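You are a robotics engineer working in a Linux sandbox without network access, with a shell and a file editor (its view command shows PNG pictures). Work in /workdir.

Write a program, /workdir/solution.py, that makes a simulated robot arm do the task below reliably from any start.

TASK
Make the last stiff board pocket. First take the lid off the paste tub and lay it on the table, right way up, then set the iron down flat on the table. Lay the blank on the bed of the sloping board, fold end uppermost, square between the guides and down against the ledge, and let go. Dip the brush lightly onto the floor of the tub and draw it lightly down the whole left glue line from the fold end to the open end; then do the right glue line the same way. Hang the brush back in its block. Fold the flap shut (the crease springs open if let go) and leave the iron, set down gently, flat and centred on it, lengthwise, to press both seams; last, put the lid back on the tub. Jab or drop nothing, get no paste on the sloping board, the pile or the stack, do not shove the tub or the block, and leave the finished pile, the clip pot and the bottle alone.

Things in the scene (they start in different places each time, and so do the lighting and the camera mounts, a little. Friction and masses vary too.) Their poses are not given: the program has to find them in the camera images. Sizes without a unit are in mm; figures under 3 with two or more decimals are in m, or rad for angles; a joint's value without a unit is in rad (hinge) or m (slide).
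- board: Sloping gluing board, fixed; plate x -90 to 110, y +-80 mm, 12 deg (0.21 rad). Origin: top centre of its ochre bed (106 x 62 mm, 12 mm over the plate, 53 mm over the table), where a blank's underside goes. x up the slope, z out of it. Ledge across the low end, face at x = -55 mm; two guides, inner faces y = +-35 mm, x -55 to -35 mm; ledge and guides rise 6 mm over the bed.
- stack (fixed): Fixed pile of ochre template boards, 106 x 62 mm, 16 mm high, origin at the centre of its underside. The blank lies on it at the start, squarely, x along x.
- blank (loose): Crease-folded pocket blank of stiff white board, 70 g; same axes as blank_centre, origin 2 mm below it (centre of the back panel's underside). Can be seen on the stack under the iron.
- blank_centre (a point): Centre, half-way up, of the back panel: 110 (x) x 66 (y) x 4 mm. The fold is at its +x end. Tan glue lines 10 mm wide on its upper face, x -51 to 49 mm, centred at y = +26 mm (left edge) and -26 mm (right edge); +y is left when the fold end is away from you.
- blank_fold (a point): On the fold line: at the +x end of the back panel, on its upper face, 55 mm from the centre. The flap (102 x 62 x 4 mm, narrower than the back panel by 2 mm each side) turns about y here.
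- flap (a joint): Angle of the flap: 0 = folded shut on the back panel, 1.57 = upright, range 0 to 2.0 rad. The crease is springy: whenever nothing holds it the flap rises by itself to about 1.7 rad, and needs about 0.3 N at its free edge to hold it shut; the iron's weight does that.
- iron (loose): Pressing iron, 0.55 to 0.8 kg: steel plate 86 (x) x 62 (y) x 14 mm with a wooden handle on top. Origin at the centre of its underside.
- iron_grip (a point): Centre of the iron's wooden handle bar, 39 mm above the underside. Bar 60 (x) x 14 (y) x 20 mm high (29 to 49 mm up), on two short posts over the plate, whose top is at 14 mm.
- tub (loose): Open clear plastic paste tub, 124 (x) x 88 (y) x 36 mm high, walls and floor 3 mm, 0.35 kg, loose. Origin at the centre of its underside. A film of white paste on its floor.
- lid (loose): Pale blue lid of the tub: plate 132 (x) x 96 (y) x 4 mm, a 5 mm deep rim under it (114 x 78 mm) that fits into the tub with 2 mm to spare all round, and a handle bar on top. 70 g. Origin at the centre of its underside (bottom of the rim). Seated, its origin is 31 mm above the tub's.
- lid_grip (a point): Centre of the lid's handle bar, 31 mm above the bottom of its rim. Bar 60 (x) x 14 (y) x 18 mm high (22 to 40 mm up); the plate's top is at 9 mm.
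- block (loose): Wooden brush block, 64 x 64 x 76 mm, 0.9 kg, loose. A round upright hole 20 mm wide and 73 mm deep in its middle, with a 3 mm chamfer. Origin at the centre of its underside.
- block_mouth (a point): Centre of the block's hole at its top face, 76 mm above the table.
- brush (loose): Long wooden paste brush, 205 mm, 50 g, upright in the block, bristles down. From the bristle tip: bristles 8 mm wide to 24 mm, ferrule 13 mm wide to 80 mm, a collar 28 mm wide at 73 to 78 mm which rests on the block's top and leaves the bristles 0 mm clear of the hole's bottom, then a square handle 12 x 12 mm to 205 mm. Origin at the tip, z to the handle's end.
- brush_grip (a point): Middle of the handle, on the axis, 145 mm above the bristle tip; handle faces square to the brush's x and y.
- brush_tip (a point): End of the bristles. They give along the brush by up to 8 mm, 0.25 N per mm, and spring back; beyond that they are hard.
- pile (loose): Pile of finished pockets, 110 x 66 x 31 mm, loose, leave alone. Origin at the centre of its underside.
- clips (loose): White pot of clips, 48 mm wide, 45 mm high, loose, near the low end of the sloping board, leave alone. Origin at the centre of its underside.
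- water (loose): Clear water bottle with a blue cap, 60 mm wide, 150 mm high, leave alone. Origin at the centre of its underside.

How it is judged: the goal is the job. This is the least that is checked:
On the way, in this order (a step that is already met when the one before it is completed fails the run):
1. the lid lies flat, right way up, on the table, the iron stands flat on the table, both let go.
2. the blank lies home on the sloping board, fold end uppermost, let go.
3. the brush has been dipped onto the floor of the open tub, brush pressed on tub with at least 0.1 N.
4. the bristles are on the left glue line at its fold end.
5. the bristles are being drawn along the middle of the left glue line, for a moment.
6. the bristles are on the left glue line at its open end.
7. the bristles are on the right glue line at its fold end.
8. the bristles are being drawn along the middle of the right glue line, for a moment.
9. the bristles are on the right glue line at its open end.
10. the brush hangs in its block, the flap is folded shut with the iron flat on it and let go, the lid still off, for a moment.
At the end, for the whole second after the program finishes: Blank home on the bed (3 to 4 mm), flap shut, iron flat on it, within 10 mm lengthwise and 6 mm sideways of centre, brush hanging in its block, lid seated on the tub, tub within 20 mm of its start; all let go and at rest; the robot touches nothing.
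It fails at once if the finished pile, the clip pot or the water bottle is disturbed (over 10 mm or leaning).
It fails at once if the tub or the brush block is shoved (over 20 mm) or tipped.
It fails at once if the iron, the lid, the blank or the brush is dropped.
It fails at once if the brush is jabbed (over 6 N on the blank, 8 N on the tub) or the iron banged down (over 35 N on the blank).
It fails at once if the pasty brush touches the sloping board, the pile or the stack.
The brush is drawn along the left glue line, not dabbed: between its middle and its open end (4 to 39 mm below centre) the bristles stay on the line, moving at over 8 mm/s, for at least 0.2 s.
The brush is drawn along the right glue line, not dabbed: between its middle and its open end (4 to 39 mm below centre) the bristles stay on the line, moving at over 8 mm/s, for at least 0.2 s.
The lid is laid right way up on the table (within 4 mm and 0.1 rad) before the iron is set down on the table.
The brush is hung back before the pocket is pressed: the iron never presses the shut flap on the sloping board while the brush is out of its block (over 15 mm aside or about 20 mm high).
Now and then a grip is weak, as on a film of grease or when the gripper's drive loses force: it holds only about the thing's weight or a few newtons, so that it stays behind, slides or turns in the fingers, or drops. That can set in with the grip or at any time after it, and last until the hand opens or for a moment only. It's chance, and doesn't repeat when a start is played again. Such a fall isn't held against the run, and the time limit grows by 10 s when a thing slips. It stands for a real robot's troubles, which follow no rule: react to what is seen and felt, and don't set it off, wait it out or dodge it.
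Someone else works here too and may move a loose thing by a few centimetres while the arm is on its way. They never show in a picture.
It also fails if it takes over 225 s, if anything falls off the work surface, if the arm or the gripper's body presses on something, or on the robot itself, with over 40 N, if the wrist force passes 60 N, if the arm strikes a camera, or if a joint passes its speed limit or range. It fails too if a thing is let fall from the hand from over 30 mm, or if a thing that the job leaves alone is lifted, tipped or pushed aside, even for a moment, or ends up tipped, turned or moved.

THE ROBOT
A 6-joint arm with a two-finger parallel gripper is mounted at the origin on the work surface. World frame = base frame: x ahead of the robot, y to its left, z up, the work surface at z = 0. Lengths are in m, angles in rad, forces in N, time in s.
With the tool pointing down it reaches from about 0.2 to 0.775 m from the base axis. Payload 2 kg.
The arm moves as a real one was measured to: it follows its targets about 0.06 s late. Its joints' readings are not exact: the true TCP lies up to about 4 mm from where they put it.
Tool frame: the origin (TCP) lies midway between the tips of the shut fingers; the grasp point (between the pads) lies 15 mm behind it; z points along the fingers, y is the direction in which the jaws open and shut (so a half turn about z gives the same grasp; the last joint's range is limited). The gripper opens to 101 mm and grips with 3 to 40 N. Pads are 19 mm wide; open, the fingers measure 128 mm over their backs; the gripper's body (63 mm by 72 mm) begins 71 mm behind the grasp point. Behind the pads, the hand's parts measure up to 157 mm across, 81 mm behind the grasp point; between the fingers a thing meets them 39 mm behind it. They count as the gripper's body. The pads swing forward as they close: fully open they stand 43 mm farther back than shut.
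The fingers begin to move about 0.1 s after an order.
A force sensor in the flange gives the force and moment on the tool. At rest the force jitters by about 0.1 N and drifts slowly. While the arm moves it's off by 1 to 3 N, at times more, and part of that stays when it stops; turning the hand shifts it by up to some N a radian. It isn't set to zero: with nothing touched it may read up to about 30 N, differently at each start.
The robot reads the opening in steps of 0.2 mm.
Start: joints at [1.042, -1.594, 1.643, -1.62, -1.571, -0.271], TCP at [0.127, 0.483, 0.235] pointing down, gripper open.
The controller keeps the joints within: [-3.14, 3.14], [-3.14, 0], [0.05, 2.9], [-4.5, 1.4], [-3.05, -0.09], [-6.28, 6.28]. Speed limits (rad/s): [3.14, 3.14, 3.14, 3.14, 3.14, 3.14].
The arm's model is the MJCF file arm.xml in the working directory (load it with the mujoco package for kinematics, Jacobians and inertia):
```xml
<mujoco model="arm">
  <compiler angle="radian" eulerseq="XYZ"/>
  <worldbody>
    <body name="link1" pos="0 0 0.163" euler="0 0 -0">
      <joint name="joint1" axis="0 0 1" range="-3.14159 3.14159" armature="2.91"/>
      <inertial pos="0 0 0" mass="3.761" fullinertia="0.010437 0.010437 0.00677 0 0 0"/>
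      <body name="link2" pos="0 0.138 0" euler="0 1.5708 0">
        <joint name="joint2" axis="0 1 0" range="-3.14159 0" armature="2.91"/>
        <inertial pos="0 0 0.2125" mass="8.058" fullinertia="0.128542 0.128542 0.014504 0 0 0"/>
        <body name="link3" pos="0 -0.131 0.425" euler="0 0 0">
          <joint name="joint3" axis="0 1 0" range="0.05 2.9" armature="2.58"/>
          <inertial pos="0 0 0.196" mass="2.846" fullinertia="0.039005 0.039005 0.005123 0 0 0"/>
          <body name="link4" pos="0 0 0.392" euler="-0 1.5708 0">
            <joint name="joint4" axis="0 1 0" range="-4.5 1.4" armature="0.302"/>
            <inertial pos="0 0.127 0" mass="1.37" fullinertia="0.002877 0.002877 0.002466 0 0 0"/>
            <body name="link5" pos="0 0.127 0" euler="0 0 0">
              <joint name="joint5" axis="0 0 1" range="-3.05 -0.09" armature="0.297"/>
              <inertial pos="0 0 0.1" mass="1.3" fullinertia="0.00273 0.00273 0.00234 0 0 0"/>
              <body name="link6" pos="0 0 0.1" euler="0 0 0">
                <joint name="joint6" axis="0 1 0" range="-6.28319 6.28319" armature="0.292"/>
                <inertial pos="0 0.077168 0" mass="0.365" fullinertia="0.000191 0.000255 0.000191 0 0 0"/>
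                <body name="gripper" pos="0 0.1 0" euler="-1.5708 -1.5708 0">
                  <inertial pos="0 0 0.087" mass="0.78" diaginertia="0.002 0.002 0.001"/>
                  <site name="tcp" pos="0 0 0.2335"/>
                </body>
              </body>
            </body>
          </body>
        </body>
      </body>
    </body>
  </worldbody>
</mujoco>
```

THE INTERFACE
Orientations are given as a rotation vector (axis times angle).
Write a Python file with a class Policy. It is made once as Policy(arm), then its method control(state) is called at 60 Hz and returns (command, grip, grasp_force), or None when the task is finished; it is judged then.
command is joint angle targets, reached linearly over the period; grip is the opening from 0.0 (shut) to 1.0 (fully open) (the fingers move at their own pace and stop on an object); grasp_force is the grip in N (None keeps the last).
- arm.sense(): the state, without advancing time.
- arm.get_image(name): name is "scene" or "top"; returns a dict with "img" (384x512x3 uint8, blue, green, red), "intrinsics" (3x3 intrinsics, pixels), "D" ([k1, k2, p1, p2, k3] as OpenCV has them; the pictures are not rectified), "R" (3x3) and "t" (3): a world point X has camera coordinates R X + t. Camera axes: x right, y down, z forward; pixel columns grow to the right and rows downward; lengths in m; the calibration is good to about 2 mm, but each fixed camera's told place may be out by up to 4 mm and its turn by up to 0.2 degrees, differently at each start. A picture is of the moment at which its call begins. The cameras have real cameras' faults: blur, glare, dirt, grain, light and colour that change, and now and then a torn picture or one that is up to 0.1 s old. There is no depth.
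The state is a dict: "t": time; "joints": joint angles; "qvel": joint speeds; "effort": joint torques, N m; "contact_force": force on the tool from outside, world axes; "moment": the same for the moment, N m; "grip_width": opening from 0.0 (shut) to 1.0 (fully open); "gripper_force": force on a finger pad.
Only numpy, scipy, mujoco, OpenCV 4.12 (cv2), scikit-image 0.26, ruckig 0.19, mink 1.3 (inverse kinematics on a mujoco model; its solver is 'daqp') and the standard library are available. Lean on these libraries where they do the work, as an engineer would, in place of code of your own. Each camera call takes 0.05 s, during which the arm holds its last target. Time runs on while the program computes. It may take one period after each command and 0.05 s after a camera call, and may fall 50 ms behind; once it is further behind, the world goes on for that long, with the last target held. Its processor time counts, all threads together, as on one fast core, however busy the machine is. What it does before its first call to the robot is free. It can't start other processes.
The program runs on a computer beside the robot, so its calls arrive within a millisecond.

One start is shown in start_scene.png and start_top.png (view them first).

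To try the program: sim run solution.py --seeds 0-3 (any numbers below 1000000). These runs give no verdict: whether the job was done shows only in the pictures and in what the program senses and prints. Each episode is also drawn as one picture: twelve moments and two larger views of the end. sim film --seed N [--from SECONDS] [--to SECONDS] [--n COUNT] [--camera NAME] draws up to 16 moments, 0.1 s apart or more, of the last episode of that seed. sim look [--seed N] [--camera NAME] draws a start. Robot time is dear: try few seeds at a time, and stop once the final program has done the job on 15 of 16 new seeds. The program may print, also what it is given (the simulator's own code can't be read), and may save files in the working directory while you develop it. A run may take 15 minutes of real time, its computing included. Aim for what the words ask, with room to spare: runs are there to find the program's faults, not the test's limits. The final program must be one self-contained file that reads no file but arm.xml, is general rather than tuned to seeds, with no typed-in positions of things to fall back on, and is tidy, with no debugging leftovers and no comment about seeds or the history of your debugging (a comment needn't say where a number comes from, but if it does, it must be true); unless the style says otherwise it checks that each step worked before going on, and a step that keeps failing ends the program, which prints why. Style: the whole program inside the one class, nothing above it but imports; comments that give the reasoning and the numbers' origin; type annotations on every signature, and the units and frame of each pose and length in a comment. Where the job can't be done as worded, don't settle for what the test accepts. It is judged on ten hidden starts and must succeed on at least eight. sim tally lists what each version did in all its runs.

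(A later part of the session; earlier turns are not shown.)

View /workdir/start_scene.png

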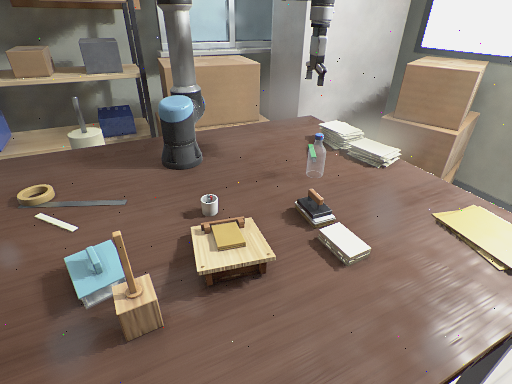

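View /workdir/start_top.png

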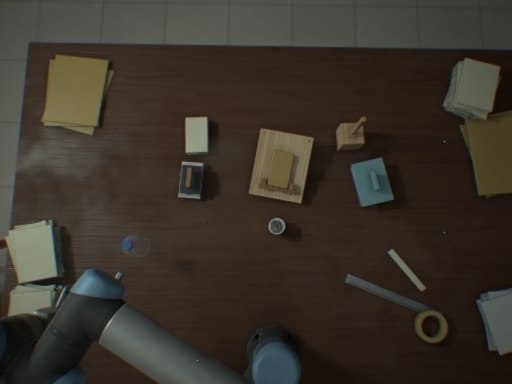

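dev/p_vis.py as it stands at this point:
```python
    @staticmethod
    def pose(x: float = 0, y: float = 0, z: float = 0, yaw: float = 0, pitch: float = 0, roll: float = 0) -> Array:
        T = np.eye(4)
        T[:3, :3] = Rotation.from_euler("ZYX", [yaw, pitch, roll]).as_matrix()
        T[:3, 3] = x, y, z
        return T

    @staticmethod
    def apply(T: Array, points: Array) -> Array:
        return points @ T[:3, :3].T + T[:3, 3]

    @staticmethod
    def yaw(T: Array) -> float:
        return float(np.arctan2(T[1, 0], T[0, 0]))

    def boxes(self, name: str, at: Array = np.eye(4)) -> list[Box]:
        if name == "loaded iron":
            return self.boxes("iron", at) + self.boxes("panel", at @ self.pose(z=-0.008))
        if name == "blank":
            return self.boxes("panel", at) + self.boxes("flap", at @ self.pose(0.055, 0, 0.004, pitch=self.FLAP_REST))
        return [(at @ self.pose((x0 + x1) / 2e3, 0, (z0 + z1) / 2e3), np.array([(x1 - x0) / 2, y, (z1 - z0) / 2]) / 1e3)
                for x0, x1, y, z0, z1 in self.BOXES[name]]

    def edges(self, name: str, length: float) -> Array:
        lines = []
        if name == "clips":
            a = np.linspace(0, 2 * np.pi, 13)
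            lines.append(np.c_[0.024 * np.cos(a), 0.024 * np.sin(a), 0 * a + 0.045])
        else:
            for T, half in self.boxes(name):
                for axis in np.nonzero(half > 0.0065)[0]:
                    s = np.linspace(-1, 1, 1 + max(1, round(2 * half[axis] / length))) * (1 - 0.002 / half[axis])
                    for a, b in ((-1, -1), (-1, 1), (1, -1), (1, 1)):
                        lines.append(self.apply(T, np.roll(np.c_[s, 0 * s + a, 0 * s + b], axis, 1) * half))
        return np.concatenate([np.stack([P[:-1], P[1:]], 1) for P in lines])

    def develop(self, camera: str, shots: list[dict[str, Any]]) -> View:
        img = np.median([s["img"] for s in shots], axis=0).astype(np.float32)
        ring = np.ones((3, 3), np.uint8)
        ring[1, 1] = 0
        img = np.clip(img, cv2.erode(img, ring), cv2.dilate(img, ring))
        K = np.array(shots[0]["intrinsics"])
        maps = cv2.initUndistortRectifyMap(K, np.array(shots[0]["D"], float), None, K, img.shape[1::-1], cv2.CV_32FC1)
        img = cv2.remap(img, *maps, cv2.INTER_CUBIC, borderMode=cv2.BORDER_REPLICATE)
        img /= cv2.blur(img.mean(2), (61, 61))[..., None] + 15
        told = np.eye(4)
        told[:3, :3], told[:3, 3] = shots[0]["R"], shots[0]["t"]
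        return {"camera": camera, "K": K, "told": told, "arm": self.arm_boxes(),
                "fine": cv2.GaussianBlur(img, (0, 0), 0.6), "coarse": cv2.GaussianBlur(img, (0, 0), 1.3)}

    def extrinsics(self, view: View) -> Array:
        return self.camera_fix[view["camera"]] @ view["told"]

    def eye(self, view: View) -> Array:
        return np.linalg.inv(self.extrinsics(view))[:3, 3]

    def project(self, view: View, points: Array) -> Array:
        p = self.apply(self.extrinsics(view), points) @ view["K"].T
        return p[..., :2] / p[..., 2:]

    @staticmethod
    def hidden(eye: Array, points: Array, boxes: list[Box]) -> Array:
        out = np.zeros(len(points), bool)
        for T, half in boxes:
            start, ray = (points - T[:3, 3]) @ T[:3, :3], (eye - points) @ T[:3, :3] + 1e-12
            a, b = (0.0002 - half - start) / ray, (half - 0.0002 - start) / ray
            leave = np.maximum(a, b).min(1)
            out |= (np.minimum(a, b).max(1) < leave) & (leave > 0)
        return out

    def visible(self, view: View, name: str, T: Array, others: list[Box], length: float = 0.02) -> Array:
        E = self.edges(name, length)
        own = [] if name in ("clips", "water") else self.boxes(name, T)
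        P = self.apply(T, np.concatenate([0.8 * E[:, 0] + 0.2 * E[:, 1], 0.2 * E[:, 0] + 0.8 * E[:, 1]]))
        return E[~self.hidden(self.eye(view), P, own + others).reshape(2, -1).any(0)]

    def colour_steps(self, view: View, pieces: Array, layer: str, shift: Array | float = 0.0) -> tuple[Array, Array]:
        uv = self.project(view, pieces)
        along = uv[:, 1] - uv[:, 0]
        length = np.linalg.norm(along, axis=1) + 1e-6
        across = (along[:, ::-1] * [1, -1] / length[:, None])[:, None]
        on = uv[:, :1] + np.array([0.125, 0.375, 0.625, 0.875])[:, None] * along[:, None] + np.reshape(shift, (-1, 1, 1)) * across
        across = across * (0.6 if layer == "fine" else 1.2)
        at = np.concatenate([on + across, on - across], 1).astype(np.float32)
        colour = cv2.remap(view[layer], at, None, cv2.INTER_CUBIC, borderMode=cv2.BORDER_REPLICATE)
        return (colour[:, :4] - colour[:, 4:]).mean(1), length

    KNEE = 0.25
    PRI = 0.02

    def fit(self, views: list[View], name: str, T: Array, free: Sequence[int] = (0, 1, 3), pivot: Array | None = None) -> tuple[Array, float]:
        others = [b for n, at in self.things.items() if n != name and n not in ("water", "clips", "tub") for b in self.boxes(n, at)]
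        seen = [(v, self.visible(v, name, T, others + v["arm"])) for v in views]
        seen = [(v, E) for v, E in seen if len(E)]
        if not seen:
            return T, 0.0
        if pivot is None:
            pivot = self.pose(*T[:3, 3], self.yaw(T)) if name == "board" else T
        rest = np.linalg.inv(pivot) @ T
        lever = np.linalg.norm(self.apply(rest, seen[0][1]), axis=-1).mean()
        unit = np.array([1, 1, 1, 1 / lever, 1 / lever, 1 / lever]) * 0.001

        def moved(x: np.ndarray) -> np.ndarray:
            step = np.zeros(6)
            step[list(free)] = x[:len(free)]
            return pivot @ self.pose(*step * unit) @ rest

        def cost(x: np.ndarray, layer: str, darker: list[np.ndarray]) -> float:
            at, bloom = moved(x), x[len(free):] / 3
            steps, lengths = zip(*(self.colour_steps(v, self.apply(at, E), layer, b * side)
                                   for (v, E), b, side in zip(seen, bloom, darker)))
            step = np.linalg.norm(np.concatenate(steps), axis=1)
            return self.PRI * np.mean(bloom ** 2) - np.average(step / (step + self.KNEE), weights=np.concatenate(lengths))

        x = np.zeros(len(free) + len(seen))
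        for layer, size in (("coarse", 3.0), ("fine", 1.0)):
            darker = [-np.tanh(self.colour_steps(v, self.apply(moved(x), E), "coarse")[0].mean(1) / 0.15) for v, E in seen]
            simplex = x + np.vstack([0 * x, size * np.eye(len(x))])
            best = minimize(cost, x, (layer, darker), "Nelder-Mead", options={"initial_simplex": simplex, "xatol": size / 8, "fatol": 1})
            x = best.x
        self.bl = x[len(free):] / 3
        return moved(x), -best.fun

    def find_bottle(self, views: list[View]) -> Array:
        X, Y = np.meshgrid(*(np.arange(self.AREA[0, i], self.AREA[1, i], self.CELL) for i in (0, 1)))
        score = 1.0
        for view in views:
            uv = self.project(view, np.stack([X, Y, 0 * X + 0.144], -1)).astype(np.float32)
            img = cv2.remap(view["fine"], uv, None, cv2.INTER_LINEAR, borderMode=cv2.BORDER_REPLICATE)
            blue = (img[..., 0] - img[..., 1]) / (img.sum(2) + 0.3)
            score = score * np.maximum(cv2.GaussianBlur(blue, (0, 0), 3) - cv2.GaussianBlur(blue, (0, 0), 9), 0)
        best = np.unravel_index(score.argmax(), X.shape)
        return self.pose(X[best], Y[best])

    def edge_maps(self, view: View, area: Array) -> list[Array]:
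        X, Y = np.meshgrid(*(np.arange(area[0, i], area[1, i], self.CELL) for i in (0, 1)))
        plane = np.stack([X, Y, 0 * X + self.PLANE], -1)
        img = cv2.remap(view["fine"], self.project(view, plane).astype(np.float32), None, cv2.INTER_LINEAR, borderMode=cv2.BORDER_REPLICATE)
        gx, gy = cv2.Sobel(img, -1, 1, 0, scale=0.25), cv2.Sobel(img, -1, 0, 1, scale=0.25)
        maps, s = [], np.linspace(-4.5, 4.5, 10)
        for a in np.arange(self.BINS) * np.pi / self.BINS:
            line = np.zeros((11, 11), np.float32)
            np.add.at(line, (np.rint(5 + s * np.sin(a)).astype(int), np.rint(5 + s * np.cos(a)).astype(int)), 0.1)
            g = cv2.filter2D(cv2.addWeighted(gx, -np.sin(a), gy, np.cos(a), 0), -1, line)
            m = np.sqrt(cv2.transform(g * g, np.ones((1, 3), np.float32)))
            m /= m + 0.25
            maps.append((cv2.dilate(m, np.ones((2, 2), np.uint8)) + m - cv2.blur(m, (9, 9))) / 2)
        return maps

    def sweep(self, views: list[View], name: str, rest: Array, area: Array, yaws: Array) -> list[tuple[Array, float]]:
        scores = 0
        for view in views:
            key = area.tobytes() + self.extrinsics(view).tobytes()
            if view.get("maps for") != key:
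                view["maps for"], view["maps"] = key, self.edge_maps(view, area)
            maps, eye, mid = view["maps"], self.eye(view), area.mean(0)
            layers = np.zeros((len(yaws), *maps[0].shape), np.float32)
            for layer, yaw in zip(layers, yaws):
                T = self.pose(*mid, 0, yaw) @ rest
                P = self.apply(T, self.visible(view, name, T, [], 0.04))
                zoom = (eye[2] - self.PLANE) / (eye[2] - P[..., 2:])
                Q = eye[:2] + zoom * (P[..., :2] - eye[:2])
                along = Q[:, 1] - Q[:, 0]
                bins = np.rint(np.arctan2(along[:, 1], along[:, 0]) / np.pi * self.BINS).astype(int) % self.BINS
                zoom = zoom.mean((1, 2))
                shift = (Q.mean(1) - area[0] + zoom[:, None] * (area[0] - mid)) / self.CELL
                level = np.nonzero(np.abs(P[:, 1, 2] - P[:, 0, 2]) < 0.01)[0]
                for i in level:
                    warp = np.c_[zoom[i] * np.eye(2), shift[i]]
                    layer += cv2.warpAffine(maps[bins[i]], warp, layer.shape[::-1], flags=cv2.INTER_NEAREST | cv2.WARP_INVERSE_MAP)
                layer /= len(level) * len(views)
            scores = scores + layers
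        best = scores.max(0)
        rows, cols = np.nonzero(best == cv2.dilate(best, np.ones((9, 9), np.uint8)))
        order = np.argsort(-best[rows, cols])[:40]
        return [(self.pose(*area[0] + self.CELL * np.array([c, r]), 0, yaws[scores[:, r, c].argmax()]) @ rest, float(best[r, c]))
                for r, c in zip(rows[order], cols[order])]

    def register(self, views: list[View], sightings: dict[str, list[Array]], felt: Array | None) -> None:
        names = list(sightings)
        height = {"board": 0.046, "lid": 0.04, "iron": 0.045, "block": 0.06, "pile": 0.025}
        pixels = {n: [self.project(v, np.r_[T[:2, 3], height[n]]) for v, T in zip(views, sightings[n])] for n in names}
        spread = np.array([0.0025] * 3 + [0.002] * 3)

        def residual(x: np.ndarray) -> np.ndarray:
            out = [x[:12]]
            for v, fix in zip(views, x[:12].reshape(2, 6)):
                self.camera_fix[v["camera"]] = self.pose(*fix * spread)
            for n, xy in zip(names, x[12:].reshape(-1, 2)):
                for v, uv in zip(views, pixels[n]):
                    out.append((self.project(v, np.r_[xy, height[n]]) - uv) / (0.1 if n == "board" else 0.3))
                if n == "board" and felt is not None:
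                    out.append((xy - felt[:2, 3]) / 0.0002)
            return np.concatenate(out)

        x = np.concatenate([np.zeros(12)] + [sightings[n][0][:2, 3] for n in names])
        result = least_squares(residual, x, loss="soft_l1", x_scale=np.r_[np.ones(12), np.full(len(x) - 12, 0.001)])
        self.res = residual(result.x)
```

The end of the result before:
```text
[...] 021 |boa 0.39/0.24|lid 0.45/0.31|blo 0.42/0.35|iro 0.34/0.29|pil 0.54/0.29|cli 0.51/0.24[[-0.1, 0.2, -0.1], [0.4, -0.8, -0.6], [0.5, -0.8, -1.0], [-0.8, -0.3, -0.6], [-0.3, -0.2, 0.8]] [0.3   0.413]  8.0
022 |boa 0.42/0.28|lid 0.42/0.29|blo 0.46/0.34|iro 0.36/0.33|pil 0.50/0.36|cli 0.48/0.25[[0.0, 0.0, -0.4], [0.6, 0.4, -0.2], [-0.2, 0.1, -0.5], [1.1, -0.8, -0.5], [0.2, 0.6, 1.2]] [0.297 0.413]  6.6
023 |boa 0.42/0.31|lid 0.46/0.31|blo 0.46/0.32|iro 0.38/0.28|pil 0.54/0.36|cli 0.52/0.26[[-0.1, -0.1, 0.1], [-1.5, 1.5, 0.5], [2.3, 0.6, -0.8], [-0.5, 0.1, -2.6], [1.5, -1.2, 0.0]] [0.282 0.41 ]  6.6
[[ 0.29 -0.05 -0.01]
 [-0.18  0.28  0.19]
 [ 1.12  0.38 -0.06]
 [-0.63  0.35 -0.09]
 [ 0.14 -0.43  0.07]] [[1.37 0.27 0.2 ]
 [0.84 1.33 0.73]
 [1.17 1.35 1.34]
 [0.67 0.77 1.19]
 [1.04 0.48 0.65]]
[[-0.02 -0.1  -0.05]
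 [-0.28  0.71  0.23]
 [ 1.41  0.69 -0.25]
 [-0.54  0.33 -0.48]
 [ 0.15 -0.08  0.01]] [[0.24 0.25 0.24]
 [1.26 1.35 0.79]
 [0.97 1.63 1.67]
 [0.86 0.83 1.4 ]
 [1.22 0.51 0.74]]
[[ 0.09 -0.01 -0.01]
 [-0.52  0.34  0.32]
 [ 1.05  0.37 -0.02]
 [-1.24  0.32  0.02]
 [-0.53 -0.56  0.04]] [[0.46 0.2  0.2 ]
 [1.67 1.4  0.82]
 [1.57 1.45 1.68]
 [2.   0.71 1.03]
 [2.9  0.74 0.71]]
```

```bash
cd /workdir/dev; python3 - <<'E'
import pickle,cv2,numpy as np
R=[]
for s in (9,1):
    d=pickle.load(open('starts/s%03d.pkl'%s,'rb'))
    R.append(np.hstack([cv2.resize(d['top'][i]['img'][110:230,210:330],None,fx=3,fy=3,interpolation=cv2.INTER_NEAREST) for i in range(5)]))
    print([round(x['img'].mean(),1) for x in d['top']],[round(x['img'].mean(),1) for x in d['scene']])
d=pickle.load(open('starts/s008.pkl','rb'))
e=pickle.load(open('starts/s004.pkl','rb'))
z=lambda im:cv2.resize(im,(360,360),interpolation=cv2.INTER_CUBIC)
R.append(np.hstack([z(d['scene'][0]['img'][180:235,310:365]),z(d['scene'][0]['img'][225:295,85:155]),z(e['scene'][0]['img'][235:305,80:150]),z(e['scene'][0]['img'][170:235,290:355]),z(e['top'][0]['img'][168:218,342:392])]))
cv2.imwrite('a.png',np.vstack(R))
E
```

View /workdir/dev/a.png

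```text
[np.float64(185.1), np.float64(184.5), np.float64(184.9), np.float64(185.1), np.float64(184.8)] [np.float64(124.7), np.float64(124.7), np.float64(124.7), np.float64(124.7), np.float64(124.6)]
[np.float64(88.9), np.float64(89.9), np.float64(88.9), np.float64(88.9), np.float64(88.9)] [np.float64(125.7), np.float64(125.6), np.float64(125.7), np.float64(125.6), np.float64(125.6)]
```

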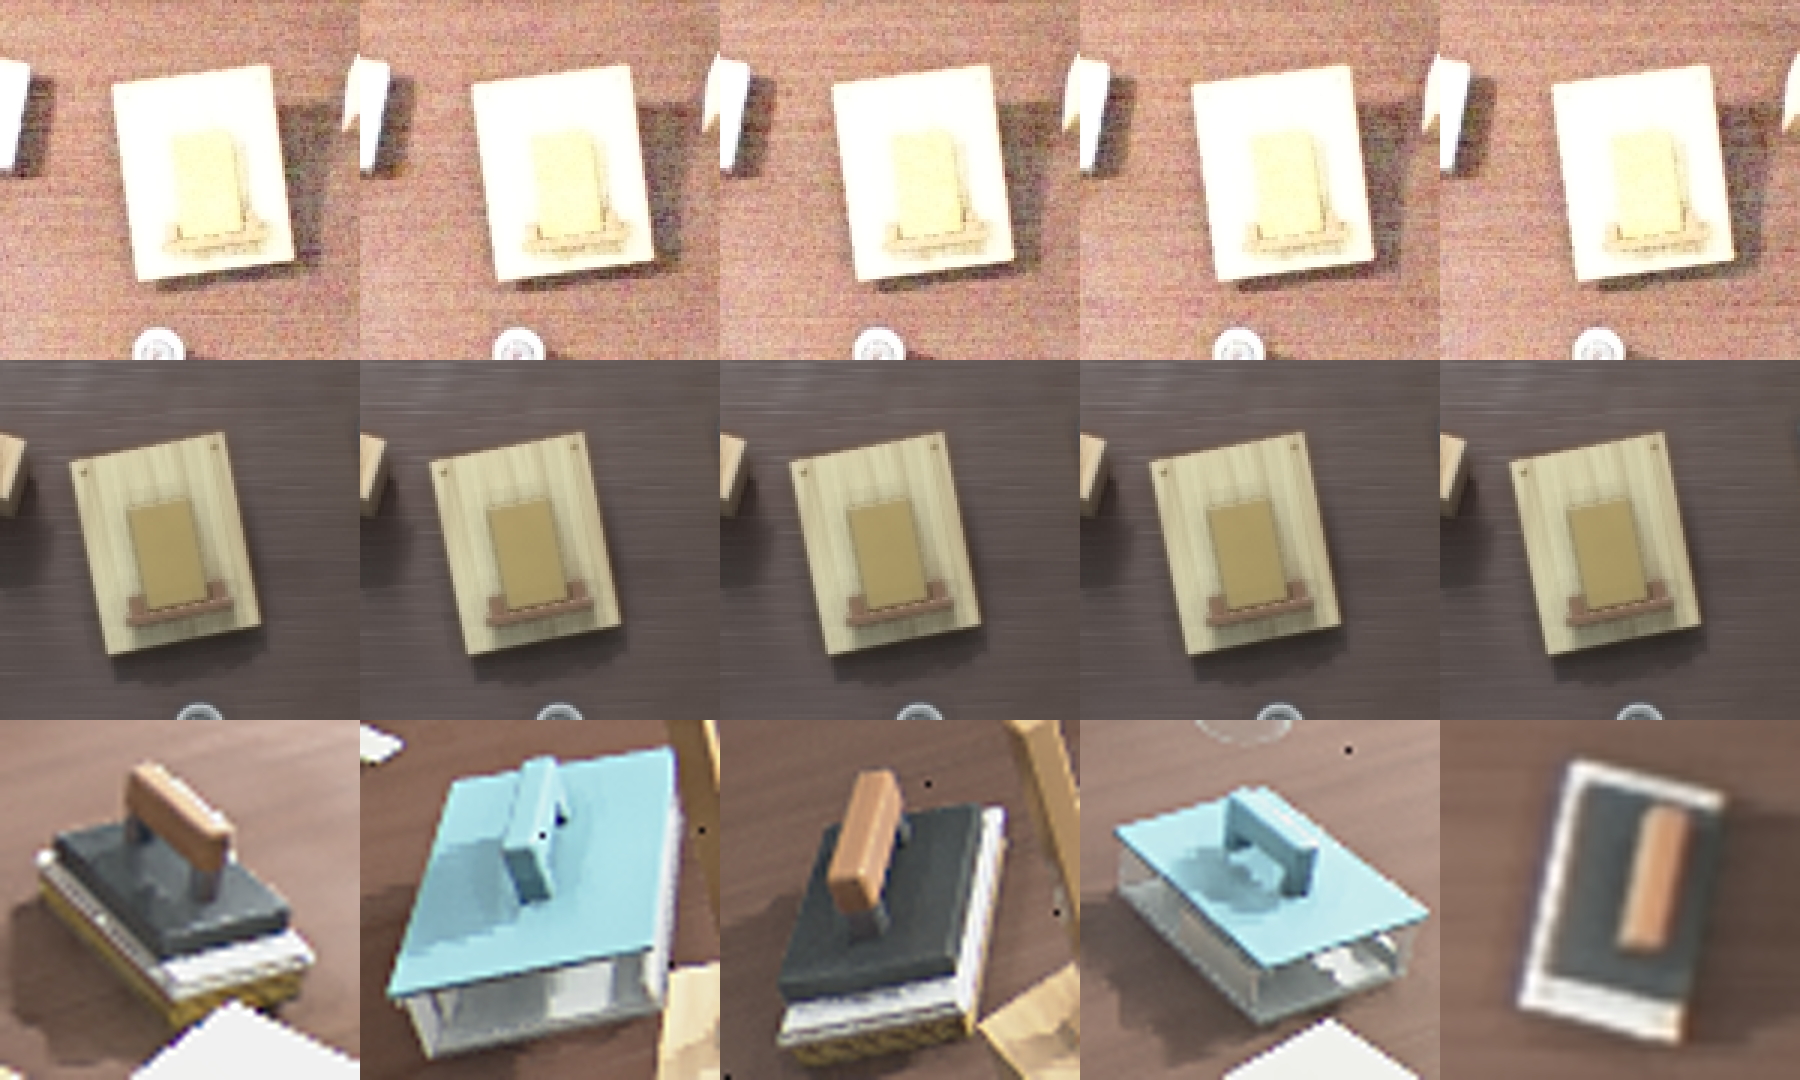

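```bash
cd /workdir/dev; python3 - <<'E'
s=open('p_vis.py').read()
a=s.index('    def colour_steps('); b=s.index('    def find_bottle')
s=s[:a]+'''    def contrast(self, view: View, pieces: Array, layer: str) -> tuple[Array, Array]:
        uv = self.project(view, pieces)
        along = uv[:, 1] - uv[:, 0]
        length = np.linalg.norm(along, axis=1) + 1e-6
        across = along[:, ::-1] * [1, -1] / length[:, None] * (0.6 if layer == "fine" else 1.2)
        on = uv[:, :1] + np.array([0.125, 0.375, 0.625, 0.875])[:, None] * along[:, None]
        at = np.concatenate([on + across[:, None], on - across[:, None]], 1).astype(np.float32)
        colour = cv2.remap(view[layer], at, None, cv2.INTER_CUBIC, borderMode=cv2.BORDER_REPLICATE)
        step = np.linalg.norm((colour[:, :4] - colour[:, 4:]).mean(1), axis=1)
        return step / (step + 0.12), length

    def fit(self, views: list[View], name: str, T: Array, free: Sequence[int] = (0, 1, 3), pivot: Array | None = None) -> tuple[Array, float]:
        others = [b for n, at in self.things.items() if n != name and n not in ("water", "clips", "tub") for b in self.boxes(n, at)]
        seen = [(v, self.visible(v, name, T, others + v["arm"])) for v in views]
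        seen = [(v, E) for v, E in seen if len(E) > 3]
        if not seen:
            return T, 0.0
        if pivot is None:
            pivot = self.pose(*T[:3, 3], self.yaw(T)) if name == "board" else T
        rest = np.linalg.inv(pivot) @ T
        lever = np.linalg.norm(self.apply(rest, seen[0][1]), axis=-1).mean()
        unit = np.array([1, 1, 1, 1 / lever, 1 / lever, 1 / lever]) * 0.001

        def moved(x: np.ndarray) -> np.ndarray:
            step = np.zeros(6)
            step[list(free)] = x
            return pivot @ self.pose(*step * unit) @ rest

        def cost(x: np.ndarray, layer: str) -> float:
            at = moved(x)
            strength, length = np.hstack([self.contrast(v, self.apply(at, E), layer) for v, E in seen])
            return -float(np.average(strength, weights=length))

        x = np.zeros(len(free))
        for layer, size in (("coarse", 3.0), ("fine", 1.0)):
            simplex = x + np.vstack([0 * x, size * np.eye(len(x))])
            best = minimize(cost, x, (layer,), "Nelder-Mead", options={"initial_simplex": simplex, "xatol": size / 8, "fatol": 1})
            x = best.x
        return moved(x), -best.fun

'''+s[b:]
s=s.replace('''        maps, s = [], np.linspace(-4.5, 4.5, 10)
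''','''        masked = self.hidden(self.eye(view), plane.reshape(-1, 3), view["arm"]).reshape(X.shape)
        gx[masked] = gy[masked] = 0
        maps, s = [], np.linspace(-4.5, 4.5, 10)
''')
s=s.replace("self.res = residual(result.x)","residual(result.x)")
s=s.replace('''        lines = []
''','''        if (name, length) in self.edge_cache:
            return self.edge_cache[name, length]
        lines = []
''').replace('''        return np.concatenate([np.stack([P[:-1], P[1:]], 1) for P in lines])
''','''        self.edge_cache[name, length] = np.concatenate([np.stack([P[:-1], P[1:]], 1) for P in lines])
        return self.edge_cache[name, length]
''').replace("half > 0.0065","half > 0.005")
open('p_vis.py','w').write(s)
E
cat > p_job.py <<'E'

    STROKE = 0.1008
    FLIP = np.diag([1.0, -1, -1, 1])
    # width, hand x, fingertip z, force
    GRIPS = {"lid": (0.014, 0, 0.016, 30), "iron": (0.014, 0, 0.022, 40), "blank": (0.066, 0.012, -0.007, 25), "brush": (0.012, 0, 0.160, 30)}

    def __init__(self, arm: Any) -> None:
        cv2.setNumThreads(1)
        self.arm = arm
        self.model = mujoco.MjModel.from_xml_path("arm.xml")
        self.data = mujoco.MjData(self.model)
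        self.ik = mink.Configuration(self.model)
        self.reach = mink.FrameTask("tcp", "site", position_cost=1.0, orientation_cost=0.3)
        self.limits = [mink.ConfigurationLimit(self.model)]
        self.edge_cache = {}
        self.camera_fix = {"top": np.eye(4), "scene": np.eye(4)}
        self.things = {}
        self.state = None
        self.force = np.zeros(3)
        self.z_error = 0.0
        self.opening, self.squeeze = self.STROKE, 20.0
        self.held, self.in_hand = None, np.eye(4)
        self.steps = self.job()

    def control(self, state: dict[str, Any]) -> tuple[Array, float, float] | None:
        self.feel(state)
        try:
            next(self.steps)
        except StopIteration:
            return None
        return self.ik.q, self.opening / self.STROKE, self.squeeze

    def feel(self, state: dict[str, Any]) -> None:
        m, d = self.model, self.data
        d.qpos[:], d.qvel[:] = state["joints"], state["qvel"]
        mujoco.mj_forward(m, d)
        self.actual = np.eye(4)
        self.actual[:3, :3], self.actual[:3, 3] = d.site_xmat[0].reshape(3, 3), d.site_xpos[0] - [0, 0, self.z_error]
        self.actual = self.actual @ self.FLIP
        self.width = state["grip_width"] * self.STROKE
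        spare = d.qfrc_bias - state["effort"]
        if self.state is None:
            self.ik.update(np.array(state["joints"]))
            self.hand = self.actual.copy()
        else:
            inertial, J = np.zeros(6), np.zeros((6, 6))
            mujoco.mj_mulM(m, d, inertial, (d.qvel - self.state["qvel"]) / max(state["t"] - self.state["t"], self.DT))
            mujoco.mj_jacSite(m, d, J[:3], J[3:], 0)
            wrench = np.linalg.solve(J.T, inertial + (spare + self.spare) / 2)
            self.force = self.force + 0.3 * (wrench[:3] - self.force)
        self.state, self.spare = state, spare

    def say(self, text: str) -> None:
        print(f"{self.state['t']:6.1f} s  {text}")

    @staticmethod
    def swing(width: float) -> float:
        return float(0.0549 - np.sqrt(0.055 ** 2 - (min(width, 0.1008) / 2 + 0.0032) ** 2))

    def hand_boxes(self, width: float) -> list[Box]:
        tip = self.swing(width)
        parts = [(self.pose(0, side * (width / 2 + 0.007), tip + 0.018), np.array([0.011, 0.008, 0.018])) for side in (-1, 1)]
        return parts + [(self.pose(z=0.065 + tip / 2), np.array([0.016, width / 2 + 0.03, 0.035 - tip / 2])),
                        (self.pose(z=0.14), np.array([0.034, 0.04, 0.055])), (self.pose(z=0.27), np.array([0.05, 0.05, 0.08]))]

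    def arm_boxes(self) -> list[Box]:
        links = [((0, 0, -0.04), (0.075, 0.075, 0.13)), ((0, 0, 0.21), (0.06, 0.07, 0.28)), ((0, 0, 0.196), (0.05, 0.06, 0.25)),
                 ((0, 0.08, 0), (0.055, 0.11, 0.06)), ((0, 0, 0.05), (0.055, 0.06, 0.11)), ((0, 0.02, 0), (0.05, 0.08, 0.05))]
        out = [(self.actual @ T, half) for T, half in self.hand_boxes(self.width)]
        for body, (centre, half) in enumerate(links, 1):
            T = np.eye(4)
            T[:3, :3], T[:3, 3] = self.data.xmat[body].reshape(3, 3), self.data.xpos[body]
            out.append((T @ self.pose(*centre), np.array(half)))
        return out

    def aim(self, hand: Array) -> None:
        self.hand = hand.copy()
        self.reach.set_target(mink.SE3.from_matrix(self.pose(z=self.z_error) @ hand @ self.FLIP))
        for _ in range(2):
            self.ik.integrate_inplace(mink.solve_ik(self.ik, [self.reach], self.DT, "daqp", limits=self.limits), self.DT)

    def tick(self) -> Steps:
        yield
        if self.held:
            self.things[self.held] = self.actual @ self.in_hand
            if self.width < self.GRIPS[self.held][0] - 0.004:
                name, self.held = self.held, None
                raise self.Setback(f"the {name} slipped out of the fingers")

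    def wait(self, seconds: float) -> Steps:
        forces = []
        for _ in range(round(seconds / self.DT)):
            yield from self.tick()
            forces.append(self.force)
        return np.mean(forces[len(forces) // 2:], axis=0)

    def path(self, goal: Array, speed: float, accel: float = 1.0) -> list[Array]:
        start = self.hand
        shift, turn = goal[:3, 3] - start[:3, 3], Rotation.from_matrix(goal[:3, :3] @ start[:3, :3].T).as_rotvec()
        length = max(np.linalg.norm(shift), 0.2 * np.linalg.norm(turn), 1e-5)
        order, profile = InputParameter(1), Trajectory(1)
        order.current_position, order.target_position = [0.0], [length]
        order.max_velocity, order.max_acceleration, order.max_jerk = [speed], [accel], [8 * accel]
        Ruckig(1).calculate(order, profile)
        times = np.minimum(np.arange(self.DT, profile.duration + self.DT, self.DT), profile.duration)
        share = np.array([profile.at_time(t)[0][0] for t in times])[:, None] / length
        poses = np.tile(start, (len(times), 1, 1))
        poses[:, :3, :3] = Rotation.from_rotvec(share * turn).as_matrix() @ start[:3, :3]
        poses[:, :3, 3] += share * shift
        return list(poses)

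    def move(self, goal: Array, speed: float = 0.35, limit: float = 15.0) -> Steps:
        for hand in self.path(goal, speed):
            self.aim(hand)
            yield from self.tick()
            if np.linalg.norm(self.force - [0, 0, np.clip(self.force[2], -9, 0)]) > limit:
                self.aim(self.actual)
                raise self.Setback("the hand met something on its way")

    def creep(self, offset: Sequence[float], force: float, speed: float = 0.012, pads: bool = False) -> Steps:
        zero = yield from self.wait(0.2)
        direction = self.hand[:3, :3] @ offset / np.linalg.norm(offset)
        for hand in self.path(self.hand @ self.pose(*offset), speed, 0.15):
            self.aim(hand)
            yield from self.tick()
            if (zero - self.force) @ direction > force or (pads and self.state["gripper_force"] > 0.02):
                self.aim(self.actual)
                return self.actual.copy()
        return None

    def corners(self, box: Box, count: int = 2) -> Array:
        grid = np.stack(np.meshgrid(*[np.linspace(-1, 1, count)] * 3), -1).reshape(-1, 3)
        return self.apply(box[0], grid * box[1])

    def obstacles(self, but: str | None) -> Array:
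        return np.concatenate([self.corners(b, 7) for n, T in self.things.items() if n != but for b in self.boxes(n, T)])

    def travel(self, goal: Array) -> Steps:
        points = self.obstacles(self.held)
        moving = self.hand_boxes(self.opening if not self.held else self.width) + (self.boxes(self.held, self.in_hand) if self.held else [])
        height = max(self.hand[2, 3], goal[2, 3])
        for hand in self.path(goal, 1.0, 100.0) + [self.hand]:
            level = self.pose(*hand[:2, 3], 0, self.yaw(hand))
            around = self.apply(np.linalg.inv(level), points)
            for T, half in moving:
                P = self.corners((np.linalg.inv(level) @ hand @ T, half))
                under = np.all((around[:, :2] > P.min(0)[:2] - 0.02) & (around[:, :2] < P.max(0)[:2] + 0.02), axis=1)
                height = max(height, around[under, 2].max(initial=0) + 0.018 + hand[2, 3] - P[:, 2].min())
        for hand in (self.hand, goal):
            yield from self.move(self.pose(z=height - hand[2, 3]) @ hand)
        yield from self.move(goal)

    def look(self) -> Steps:
        yield from self.wait(0.2)
        shots = [{c: self.arm.get_image(c) for c in self.camera_fix} for _ in range(3)]
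        return [self.develop(c, [s[c] for s in shots]) for c in self.camera_fix]

    def gap(self, A: Array, B: Array) -> float:
        D = np.linalg.inv(A) @ B
        return float(np.linalg.norm(D[:3, 3]) + 0.04 * Rotation.from_matrix(D[:3, :3]).magnitude())

    def show(self, A: Array, B: Array) -> str:
        D = np.linalg.inv(A) @ B
        return f"{(D[:3, 3] * 1e3).round(1)} {Rotation.from_matrix(D[:3, :3]).as_rotvec(degrees=True).round(1)}"

    def search(self, views: list[View], name: str, T: Array, radius: float = 0.07, turns: Array = np.arange(-4, 5)) -> tuple[Array, float]:
        area = T[:2, 3] + np.array([[-1], [1]]) * (radius + 0.13)
        rest = self.pose(z=T[2, 3]) @ np.linalg.inv(self.pose(*T[:3, 3])) @ T
        found = [P for P, _ in self.sweep(views, name, rest, area, turns * np.pi / self.BINS) if np.linalg.norm(P[:2, 3] - T[:2, 3]) < radius]
        return max((self.fit(views, name, P) for P in [T] + found[:2]), key=lambda f: f[1])

    def survey(self, views: list[View]) -> None:
        for name, rest, turns in (("board", self.pose(z=0.053, pitch=-self.SLOPE), 48), ("lid", self.pose(z=0.031), 24),
                                  ("block", self.pose(), 12), ("iron", self.pose(z=0.024), 24), ("pile", self.pose(), 24), ("clips", self.pose(), 1)):
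            yaws = (np.arange(turns) - turns // 2) * np.pi / self.BINS
            found = self.sweep(views, "loaded iron" if name == "iron" else name, rest, self.AREA, yaws)
            T = next(T for T, _ in found if all(np.linalg.norm(T[:2, 3] - P[:2, 3]) > (0.11 if n == "board" else 0.07) for n, P in self.things.items()))
            if name == "board":
                self.sightings = {name: [self.search([v], name, T, 0.02, np.arange(-1, 2))[0] for v in views]}
                self.register(views, self.sightings, None)
            self.things[name] = self.fit(views, name, T)[0]
            if name not in ("board", "clips"):
                self.sightings[name] = [self.fit([v], name, self.things[name])[0] for v in views]
        self.things["water"] = self.find_bottle(views)
        self.things["brush"] = self.things["block"] @ self.pose(z=0.003)

    def feel_board(self) -> Steps:
        board = self.things["board"]
        self.opening = 0.0
        yield from self.travel(board @ self.pose(-0.025, 0, 0.03))
        yield from self.move(board @ self.pose(-0.025, 0, 0.009))
        touches = [(yield from self.creep((0, 0, -0.018), 1.5, pads=True))]
        for back, ahead in (((-0.008, 0, 0.0025), (-0.025, 0, 0)), ((0.003, 0.01, 0), (0, 0.025, 0)), ((0, -0.037, 0), (0, -0.015, 0))):
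            if touches[-1] is None:
                break
            yield from self.move(self.hand @ self.pose(z=back[2]), 0.1)
            yield from self.move(self.hand @ self.pose(*back[:2]), 0.1)
            touches.append((yield from self.creep(ahead, 1.5, pads=True)))
        if touches[-1] is None:
            raise self.Setback("the board's bed, ledge or guides are not where they were seen")
        bed, ledge, left, right = (self.apply(np.linalg.inv(board), T[:3, 3]) for T in touches)
        self.say(f"touches {np.round(np.array([bed, ledge, left, right]) * 1e3, 2).tolist()}")
        yield from self.move(self.hand @ self.pose(0.003, 0.005, 0.02))
        felt = board @ self.pose(ledge[0] - 0.0095 + 0.055, (left[1] + right[1]) / 2, bed[2])
        self.z_error = felt[2, 3] - board[2, 3]
        self.hand[2, 3] -= self.z_error
        return self.pose(z=-self.z_error) @ felt

    def calibrate(self) -> Steps:
        views = yield from self.look()
        self.survey(views)
        old = dict(self.camera_fix)
        felt = yield from self.feel_board()
        self.register(views, self.sightings, felt, old)
        shift = self.pose(*(felt - self.things["board"])[:3, 3])
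        self.things = {n: shift @ T for n, T in self.things.items()}
        for name in ("lid", "block", "iron", "pile"):
            self.things[name] = self.fit(views, name, self.things[name])[0]
        self.things["brush"] = self.things["block"] @ self.pose(z=0.003)
        self.things["tub"] = self.things["lid"] @ self.pose(z=-0.031)
        self.things["stack"] = self.things["iron"] @ self.pose(z=-0.024)
        self.first_views = views
        self.say(f"z {self.z_error:.4f} " + " ".join(f"{n} {T[:2, 3].round(3)} {self.yaw(T):.2f}" for n, T in self.things.items()))

    def free_spot(self, name: str) -> Array:
        T = self.things[name]
        size = self.boxes(name)[0][1][:2]
        points = self.obstacles(None)[:, :2]
        best, cost = None, np.inf
        for x in np.arange(0.24, 0.72, 0.02):
            for y in np.arange(-0.36, 0.37, 0.02):
                spot = self.pose(x, y, 0, self.yaw(T))
                room = np.linalg.norm(np.maximum(np.abs((points - [x, y]) @ spot[:2, :2]) - size, 0), axis=1).min()
                c = np.hypot(x - T[0, 3], y - T[1, 3]) + 0.5 * abs(y) + 10 * max(0, 0.045 - room)
                if 0.3 < np.hypot(x, y) < 0.7 and c < cost:
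                    best, cost = spot, c
        return best

    def grasp_pose(self, name: str) -> Array:
        width, x, tip, _ = self.GRIPS[name]
        return self.things[name] @ self.pose(x, 0, tip - self.swing(width))

    def pick(self, name: str, turn: float = 0.0) -> Steps:
        width, _, _, squeeze = self.GRIPS[name]
        self.opening, self.squeeze = width + 0.018, 10
        above = self.pose(z={"brush": 0.065, "blank": 0.03}.get(name, 0.045))
        seen_as = "block" if name == "brush" else name
        for _ in range(3):
            yield from self.travel(self.grasp_pose(name) @ self.pose(yaw=turn) @ above)
            views = yield from self.look()
            T, score = self.search(views, seen_as, self.things[seen_as])
            self.say(f"hover {seen_as} {self.show(self.things[seen_as], T)} {score:.2f}")
            if self.gap(T, self.things[seen_as]) < 0.007:
                break
            self.things[seen_as] = T
            self.things["brush"] = self.things["block"] @ self.pose(z=0.003)
        hand = self.grasp_pose(name) @ self.pose(yaw=turn)
        yield from self.move(hand, 0.06, 4.0)
        if name != "brush":
            yield from self.move(hand @ self.pose(y=0.003), 0.05)
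            slack = (self.width - width) / 2
            touch = yield from self.creep((0, 0.013, 0), 2.0, 0.01, pads=True)
            if touch is None:
                raise self.Setback(f"the {name} is not between the fingers")
            aside = (np.linalg.inv(hand) @ touch)[1, 3] - slack
            self.say(f"aside {aside * 1e3:.2f}")
            hand = hand @ self.pose(y=aside)
            self.things[name] = self.things[name] @ self.pose(y=aside)
            yield from self.move(hand, 0.05)
        self.squeeze = squeeze
        while self.opening > width - 0.004:
            self.opening -= 0.04 * self.DT
            yield from self.tick()
        self.opening = 0.0
        yield from self.wait(0.35)
        self.say(f"gripped {name} {self.width * 1e3:.1f} {self.state['gripper_force']:.1f} {self.force.round(2)}")
        if abs(self.width - width) > 0.002:
            raise self.Setback(f"the fingers closed to {self.width * 1e3:.0f} mm on the {name}")
        self.held, self.in_hand = name, np.linalg.inv(hand) @ self.things[name]

    def holding_at(self, T: Array) -> Array:
        return T @ np.linalg.inv(self.in_hand)

    def inspect(self) -> Steps:
        views = yield from self.look()
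        T, score = self.fit(views, self.held, self.things[self.held], (0, 2, 4), self.actual @ self.pose(z=0.015))
        self.say(f"in hand {self.held} {self.show(self.things[self.held], T)} {score:.2f} force {self.force.round(2)}")
        return views

    def release(self, rise: float) -> Steps:
        name, self.held = self.held, None
        self.opening = self.GRIPS[name][0] + 0.018
        yield from self.wait(0.4)
        yield from self.move(self.hand @ self.pose(z=rise), 0.15)

    def set_down(self, T: Array, start: float = 0.005) -> Steps:
        weight = max(-(yield from self.wait(0.15))[2], 0)
        yield from self.move(self.holding_at(T @ self.pose(z=start)), 0.06, 6.0)
        touch = yield from self.creep((0, 0, -start - 0.006), max(0.8 * weight, 1.5), 0.008)
        if touch is None:
            raise self.Setback(f"the {self.held} met nothing where it was to be set down")
        self.say(f"set {self.held} weight {weight:.2f} {self.show(T, touch @ self.in_hand)}")
        return (np.linalg.inv(T) @ touch @ self.in_hand)[2, 3]

    def verify(self, name: str) -> Steps:
        views = yield from self.look()
        T, score = self.fit(views, name, self.things[name])
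        self.say(f"verify {name} {self.show(self.things[name], T)} {score:.2f}")
        return views

    def lay_aside(self, name: str) -> Steps:
        spot = self.free_spot(name)
        yield from self.pick(name)
        if name == "lid":
            self.things["tub"] = self.things["lid"] @ self.pose(z=-0.031)
        yield from self.move(self.hand @ self.pose(z=0.02), 0.04)
        if name == "iron":
            yield from self.move(self.hand @ self.pose(z=0.095), 0.08)
        yield from self.inspect()
        yield from self.travel(self.holding_at(spot @ self.pose(z=0.025)))
        yield from self.inspect()
        yield from self.set_down(spot)
        yield from self.release(0.045)
        yield from self.verify(name)

    def lay_blank(self) -> Steps:
        views = yield from self.look()
        fits = [self.search(views, "blank", self.things["stack"] @ self.pose(z=0.016, yaw=a), 0.04) for a in (0, np.pi)]
        self.things["blank"] = max(fits, key=lambda f: f[1])[0]
        self.say(f"blank {[round(f[1], 2) for f in fits]} {self.show(self.things['stack'], self.things['blank'])}")
        yield from self.pick("blank")
        board = self.things["board"]
        yield from self.move(self.hand @ self.pose(z=0.02), 0.06)
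        yield from self.travel(self.holding_at(board @ self.pose(0.006, 0, 0.025)))
        yield from self.inspect()
        yield from self.set_down(board @ self.pose(0.006), 0.009)
        yield from self.move(self.hand @ self.pose(z=0.001))
        touch = yield from self.creep((-0.014, 0, 0), 1.5, 0.008)
        self.say(f"ledge {self.show(board, touch @ self.in_hand)}")
        yield from self.creep((0, 0, -0.003), 1.0, 0.005)
        yield from self.release(0.03)
        self.things["blank"] = board.copy()
        yield from self.verify("blank")

    def paste(self) -> Steps:
        board = self.things["board"]
        turn = (self.yaw(board) + np.pi / 2 - self.yaw(self.things["brush"]) + np.pi / 4) // (np.pi / 2) * np.pi / 2
        yield from self.pick("brush", turn)
        self.in_hand[:3, :3] = np.eye(3)
        hung = self.hand.copy()
        yield from self.move(self.hand @ self.pose(z=0.09), 0.1)
        yield from self.inspect()
        for y in (0.026, -0.026):
            tub = self.pose(*self.things["tub"][:2, 3], 0.003, self.yaw(board) + np.pi / 2)
            yield from self.travel(self.holding_at(tub @ self.pose(z=0.05)))
            views = yield from self.inspect()
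            T, score = self.search(views, "tub", self.things["tub"])
            self.say(f"tub {self.show(self.things['tub'], T)} {score:.2f}")
            yield from self.move(self.holding_at(tub @ self.pose(z=0.005)), 0.08, 3.0)
            touch = yield from self.creep((0, 0, -0.014), 0.7, 0.008)
            f = yield from self.wait(0.3)
            self.say(f"dip {self.show(tub, touch @ self.in_hand)} {f.round(2)}")
            yield from self.move(self.holding_at(tub @ self.pose(z=0.05)), 0.15)
            start = board @ self.pose(0.045, y, 0.004, np.pi / 2)
            yield from self.travel(self.holding_at(board @ self.pose(0.0, y, 0.03, np.pi / 2)))
            yield from self.inspect()
            yield from self.move(self.holding_at(start @ self.pose(z=0.005)), 0.08, 3.0)
            touch = yield from self.creep((0, 0, -0.014), 0.7, 0.008)
            f = yield from self.wait(0.2)
            self.say(f"line {self.show(start, touch @ self.in_hand)} {f.round(2)}")
            yield from self.move(self.hand @ self.pose(y=0.0905), 0.03, 3.0)
            f = yield from self.wait(0.2)
            self.say(f"end {f.round(2)}")
            yield from self.inspect()
            yield from self.move(self.hand @ self.pose(z=0.03), 0.1)
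        yield from self.travel(hung @ self.pose(z=0.09))
        yield from self.inspect()
        yield from self.move(hung @ self.pose(z=0.005), 0.06, 3.0)
        touch = yield from self.creep((0, 0, -0.01), 1.5, 0.008)
        self.say(f"hung {self.show(hung, touch)}")
        yield from self.release(0.065)
        yield from self.verify("block")

    def press(self) -> Steps:
        board = self.things["board"]
        yield from self.pick("iron")
        yield from self.move(self.hand @ self.pose(z=0.02), 0.04)
        yield from self.travel(self.holding_at(board @ self.pose(0.135, 0, 0.065)))
        yield from self.inspect()
        for x, z in ((0.062, 0.065), (0.002, 0.028)):
            yield from self.move(self.holding_at(board @ self.pose(x, 0, z)), 0.08, 6.0)
        yield from self.set_down(board @ self.pose(0.002, 0, 0.008))
        yield from self.release(0.045)
        self.things["panel"] = self.things.pop("blank")
        yield from self.verify("iron")

    def close_tub(self) -> Steps:
        yield from self.pick("lid")
        yield from self.move(self.hand @ self.pose(z=0.02), 0.04)
        seat = self.things["tub"] @ self.pose(z=0.031)
        yield from self.travel(self.holding_at(seat @ self.pose(z=0.025)))
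        yield from self.inspect()
        yield from self.set_down(seat, 0.009)
        yield from self.release(0.045)
        yield from self.verify("lid")

    def job(self) -> Steps:
        try:
            yield from self.calibrate()
            yield from self.lay_aside("lid")
            yield from self.lay_aside("iron")
            yield from self.lay_blank()
            yield from self.paste()
            yield from self.press()
            yield from self.close_tub()
        except self.Setback as why:
            self.say(f"stopped: {why}")
            self.held = None
            yield from self.wait(1.0)
            yield from self.look()
E
python3 - <<'E'
s=open('p_vis.py').read()
s=s.replace("felt: Array | None) -> None:","felt: Array | None, old: Any = None) -> None:")
open('p_vis.py','w').write(s)
s=open('p_job.py').read()
s=s.replace('''        self.things["water"] = self.find''','''        self.sightings["board"] = [self.fit([v], "board", self.things["board"])[0] for v in views]
        self.things["water"] = self.find''')
open('p_job.py','w').write(s)
E
cat > wrap.py <<'E'

import pickle as _pk, time as _time, traceback as _tb
_Base = Policy
class Policy(_Base):
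    def __init__(self, arm):
        super().__init__(arm); self._log=[]; self._looks=[]; self._tag=''; self._said=[]; self._id='%d'%(_time.time()*1000); self._n=0
        print('LOG',self._id)
    def say(self, text):
        super().say(text); self._tag=text[:14]; self._said.append((self.state['t'],text))
    def develop(self, camera, shots):
        v=super().develop(camera, shots)
        d=dict(shots[0]); d['img']=np.median([s['img'] for s in shots],axis=0).astype(np.uint8)
        self._looks.append(dict(t=self.state['t'],camera=camera,shot=d,arm=v['arm'],things={k:T.copy() for k,T in self.things.items()},fix=dict(self.camera_fix),held=self.held,actual=self.actual.copy(),tag=self._tag))
        return v
    def _save(self):
        _pk.dump((self._log,self._looks,self._said),open('/workdir/dev/logs/%s.pkl'%self._id,'wb'))
    def control(self, state):
        try: out=super().control(state)
        except Exception:
            print(_tb.format_exc()); out=None
        self._log.append((state['t'],*self.force,*state['contact_force'],*state['moment'],self.width,state['gripper_force'],*self.actual[:3,3],*self.hand[:3,3]))
        self._n+=1
        if out is None: self._save()
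        elif len(self._looks)>getattr(self,'_saved',0):
            with open('/workdir/dev/logs/%s.part'%self._id,'ab') as f: _pk.dump((self._log[getattr(self,'_sl',0):],self._looks[getattr(self,'_saved',0):]),f)
            self._saved=len(self._looks); self._sl=len(self._log)
        return out
E
mkdir -p logs; cat > run.sh <<'E'
#!/bin/bash
cd /workdir
cat ${SRC:-solution.py} dev/wrap.py > dev/dev.py
sim run dev/dev.py --seeds $1 > dev/last.log 2>&1
python3 - <<'P'
import re,os
t=open('dev/last.log').read()
for s,k in re.findall(r'seed (\d+): (?:(?!\nseed ).)*?LOG (\d+)',t,re.S):
    for e in ('pkl','part'):
        if os.path.exists(f'dev/logs/s{s}.{e}'): os.remove(f'dev/logs/s{s}.{e}')
        if os.path.exists(f'dev/logs/{k}.{e}'): os.rename(f'dev/logs/{k}.{e}',f'dev/logs/s{s}.{e}')
P
cat dev/last.log >> dev/all.log; cat dev/last.log
E
chmod +x run.sh; cat p_head.py p_vis.py p_job.py > base.py; time SRC=dev/base.py ./run.sh 3
```

```text
seed 3: ran (9.37 s, 1.27 s of it while the program computed)
  peaks (forces smoothed over 0.04 s; joint_speed as a share of its limit): {'wrist_N': 17.92, 'joint_speed': 0.31}
  printed:
    LOG 1799217990436
       6.6 s  stopped: the hand met something on its way
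seed 3 drawn, picture: /workdir/pics/film_28_3.png
1 run

real	0m42.568s
user	0m0.156s
sys	0m0.036s
```

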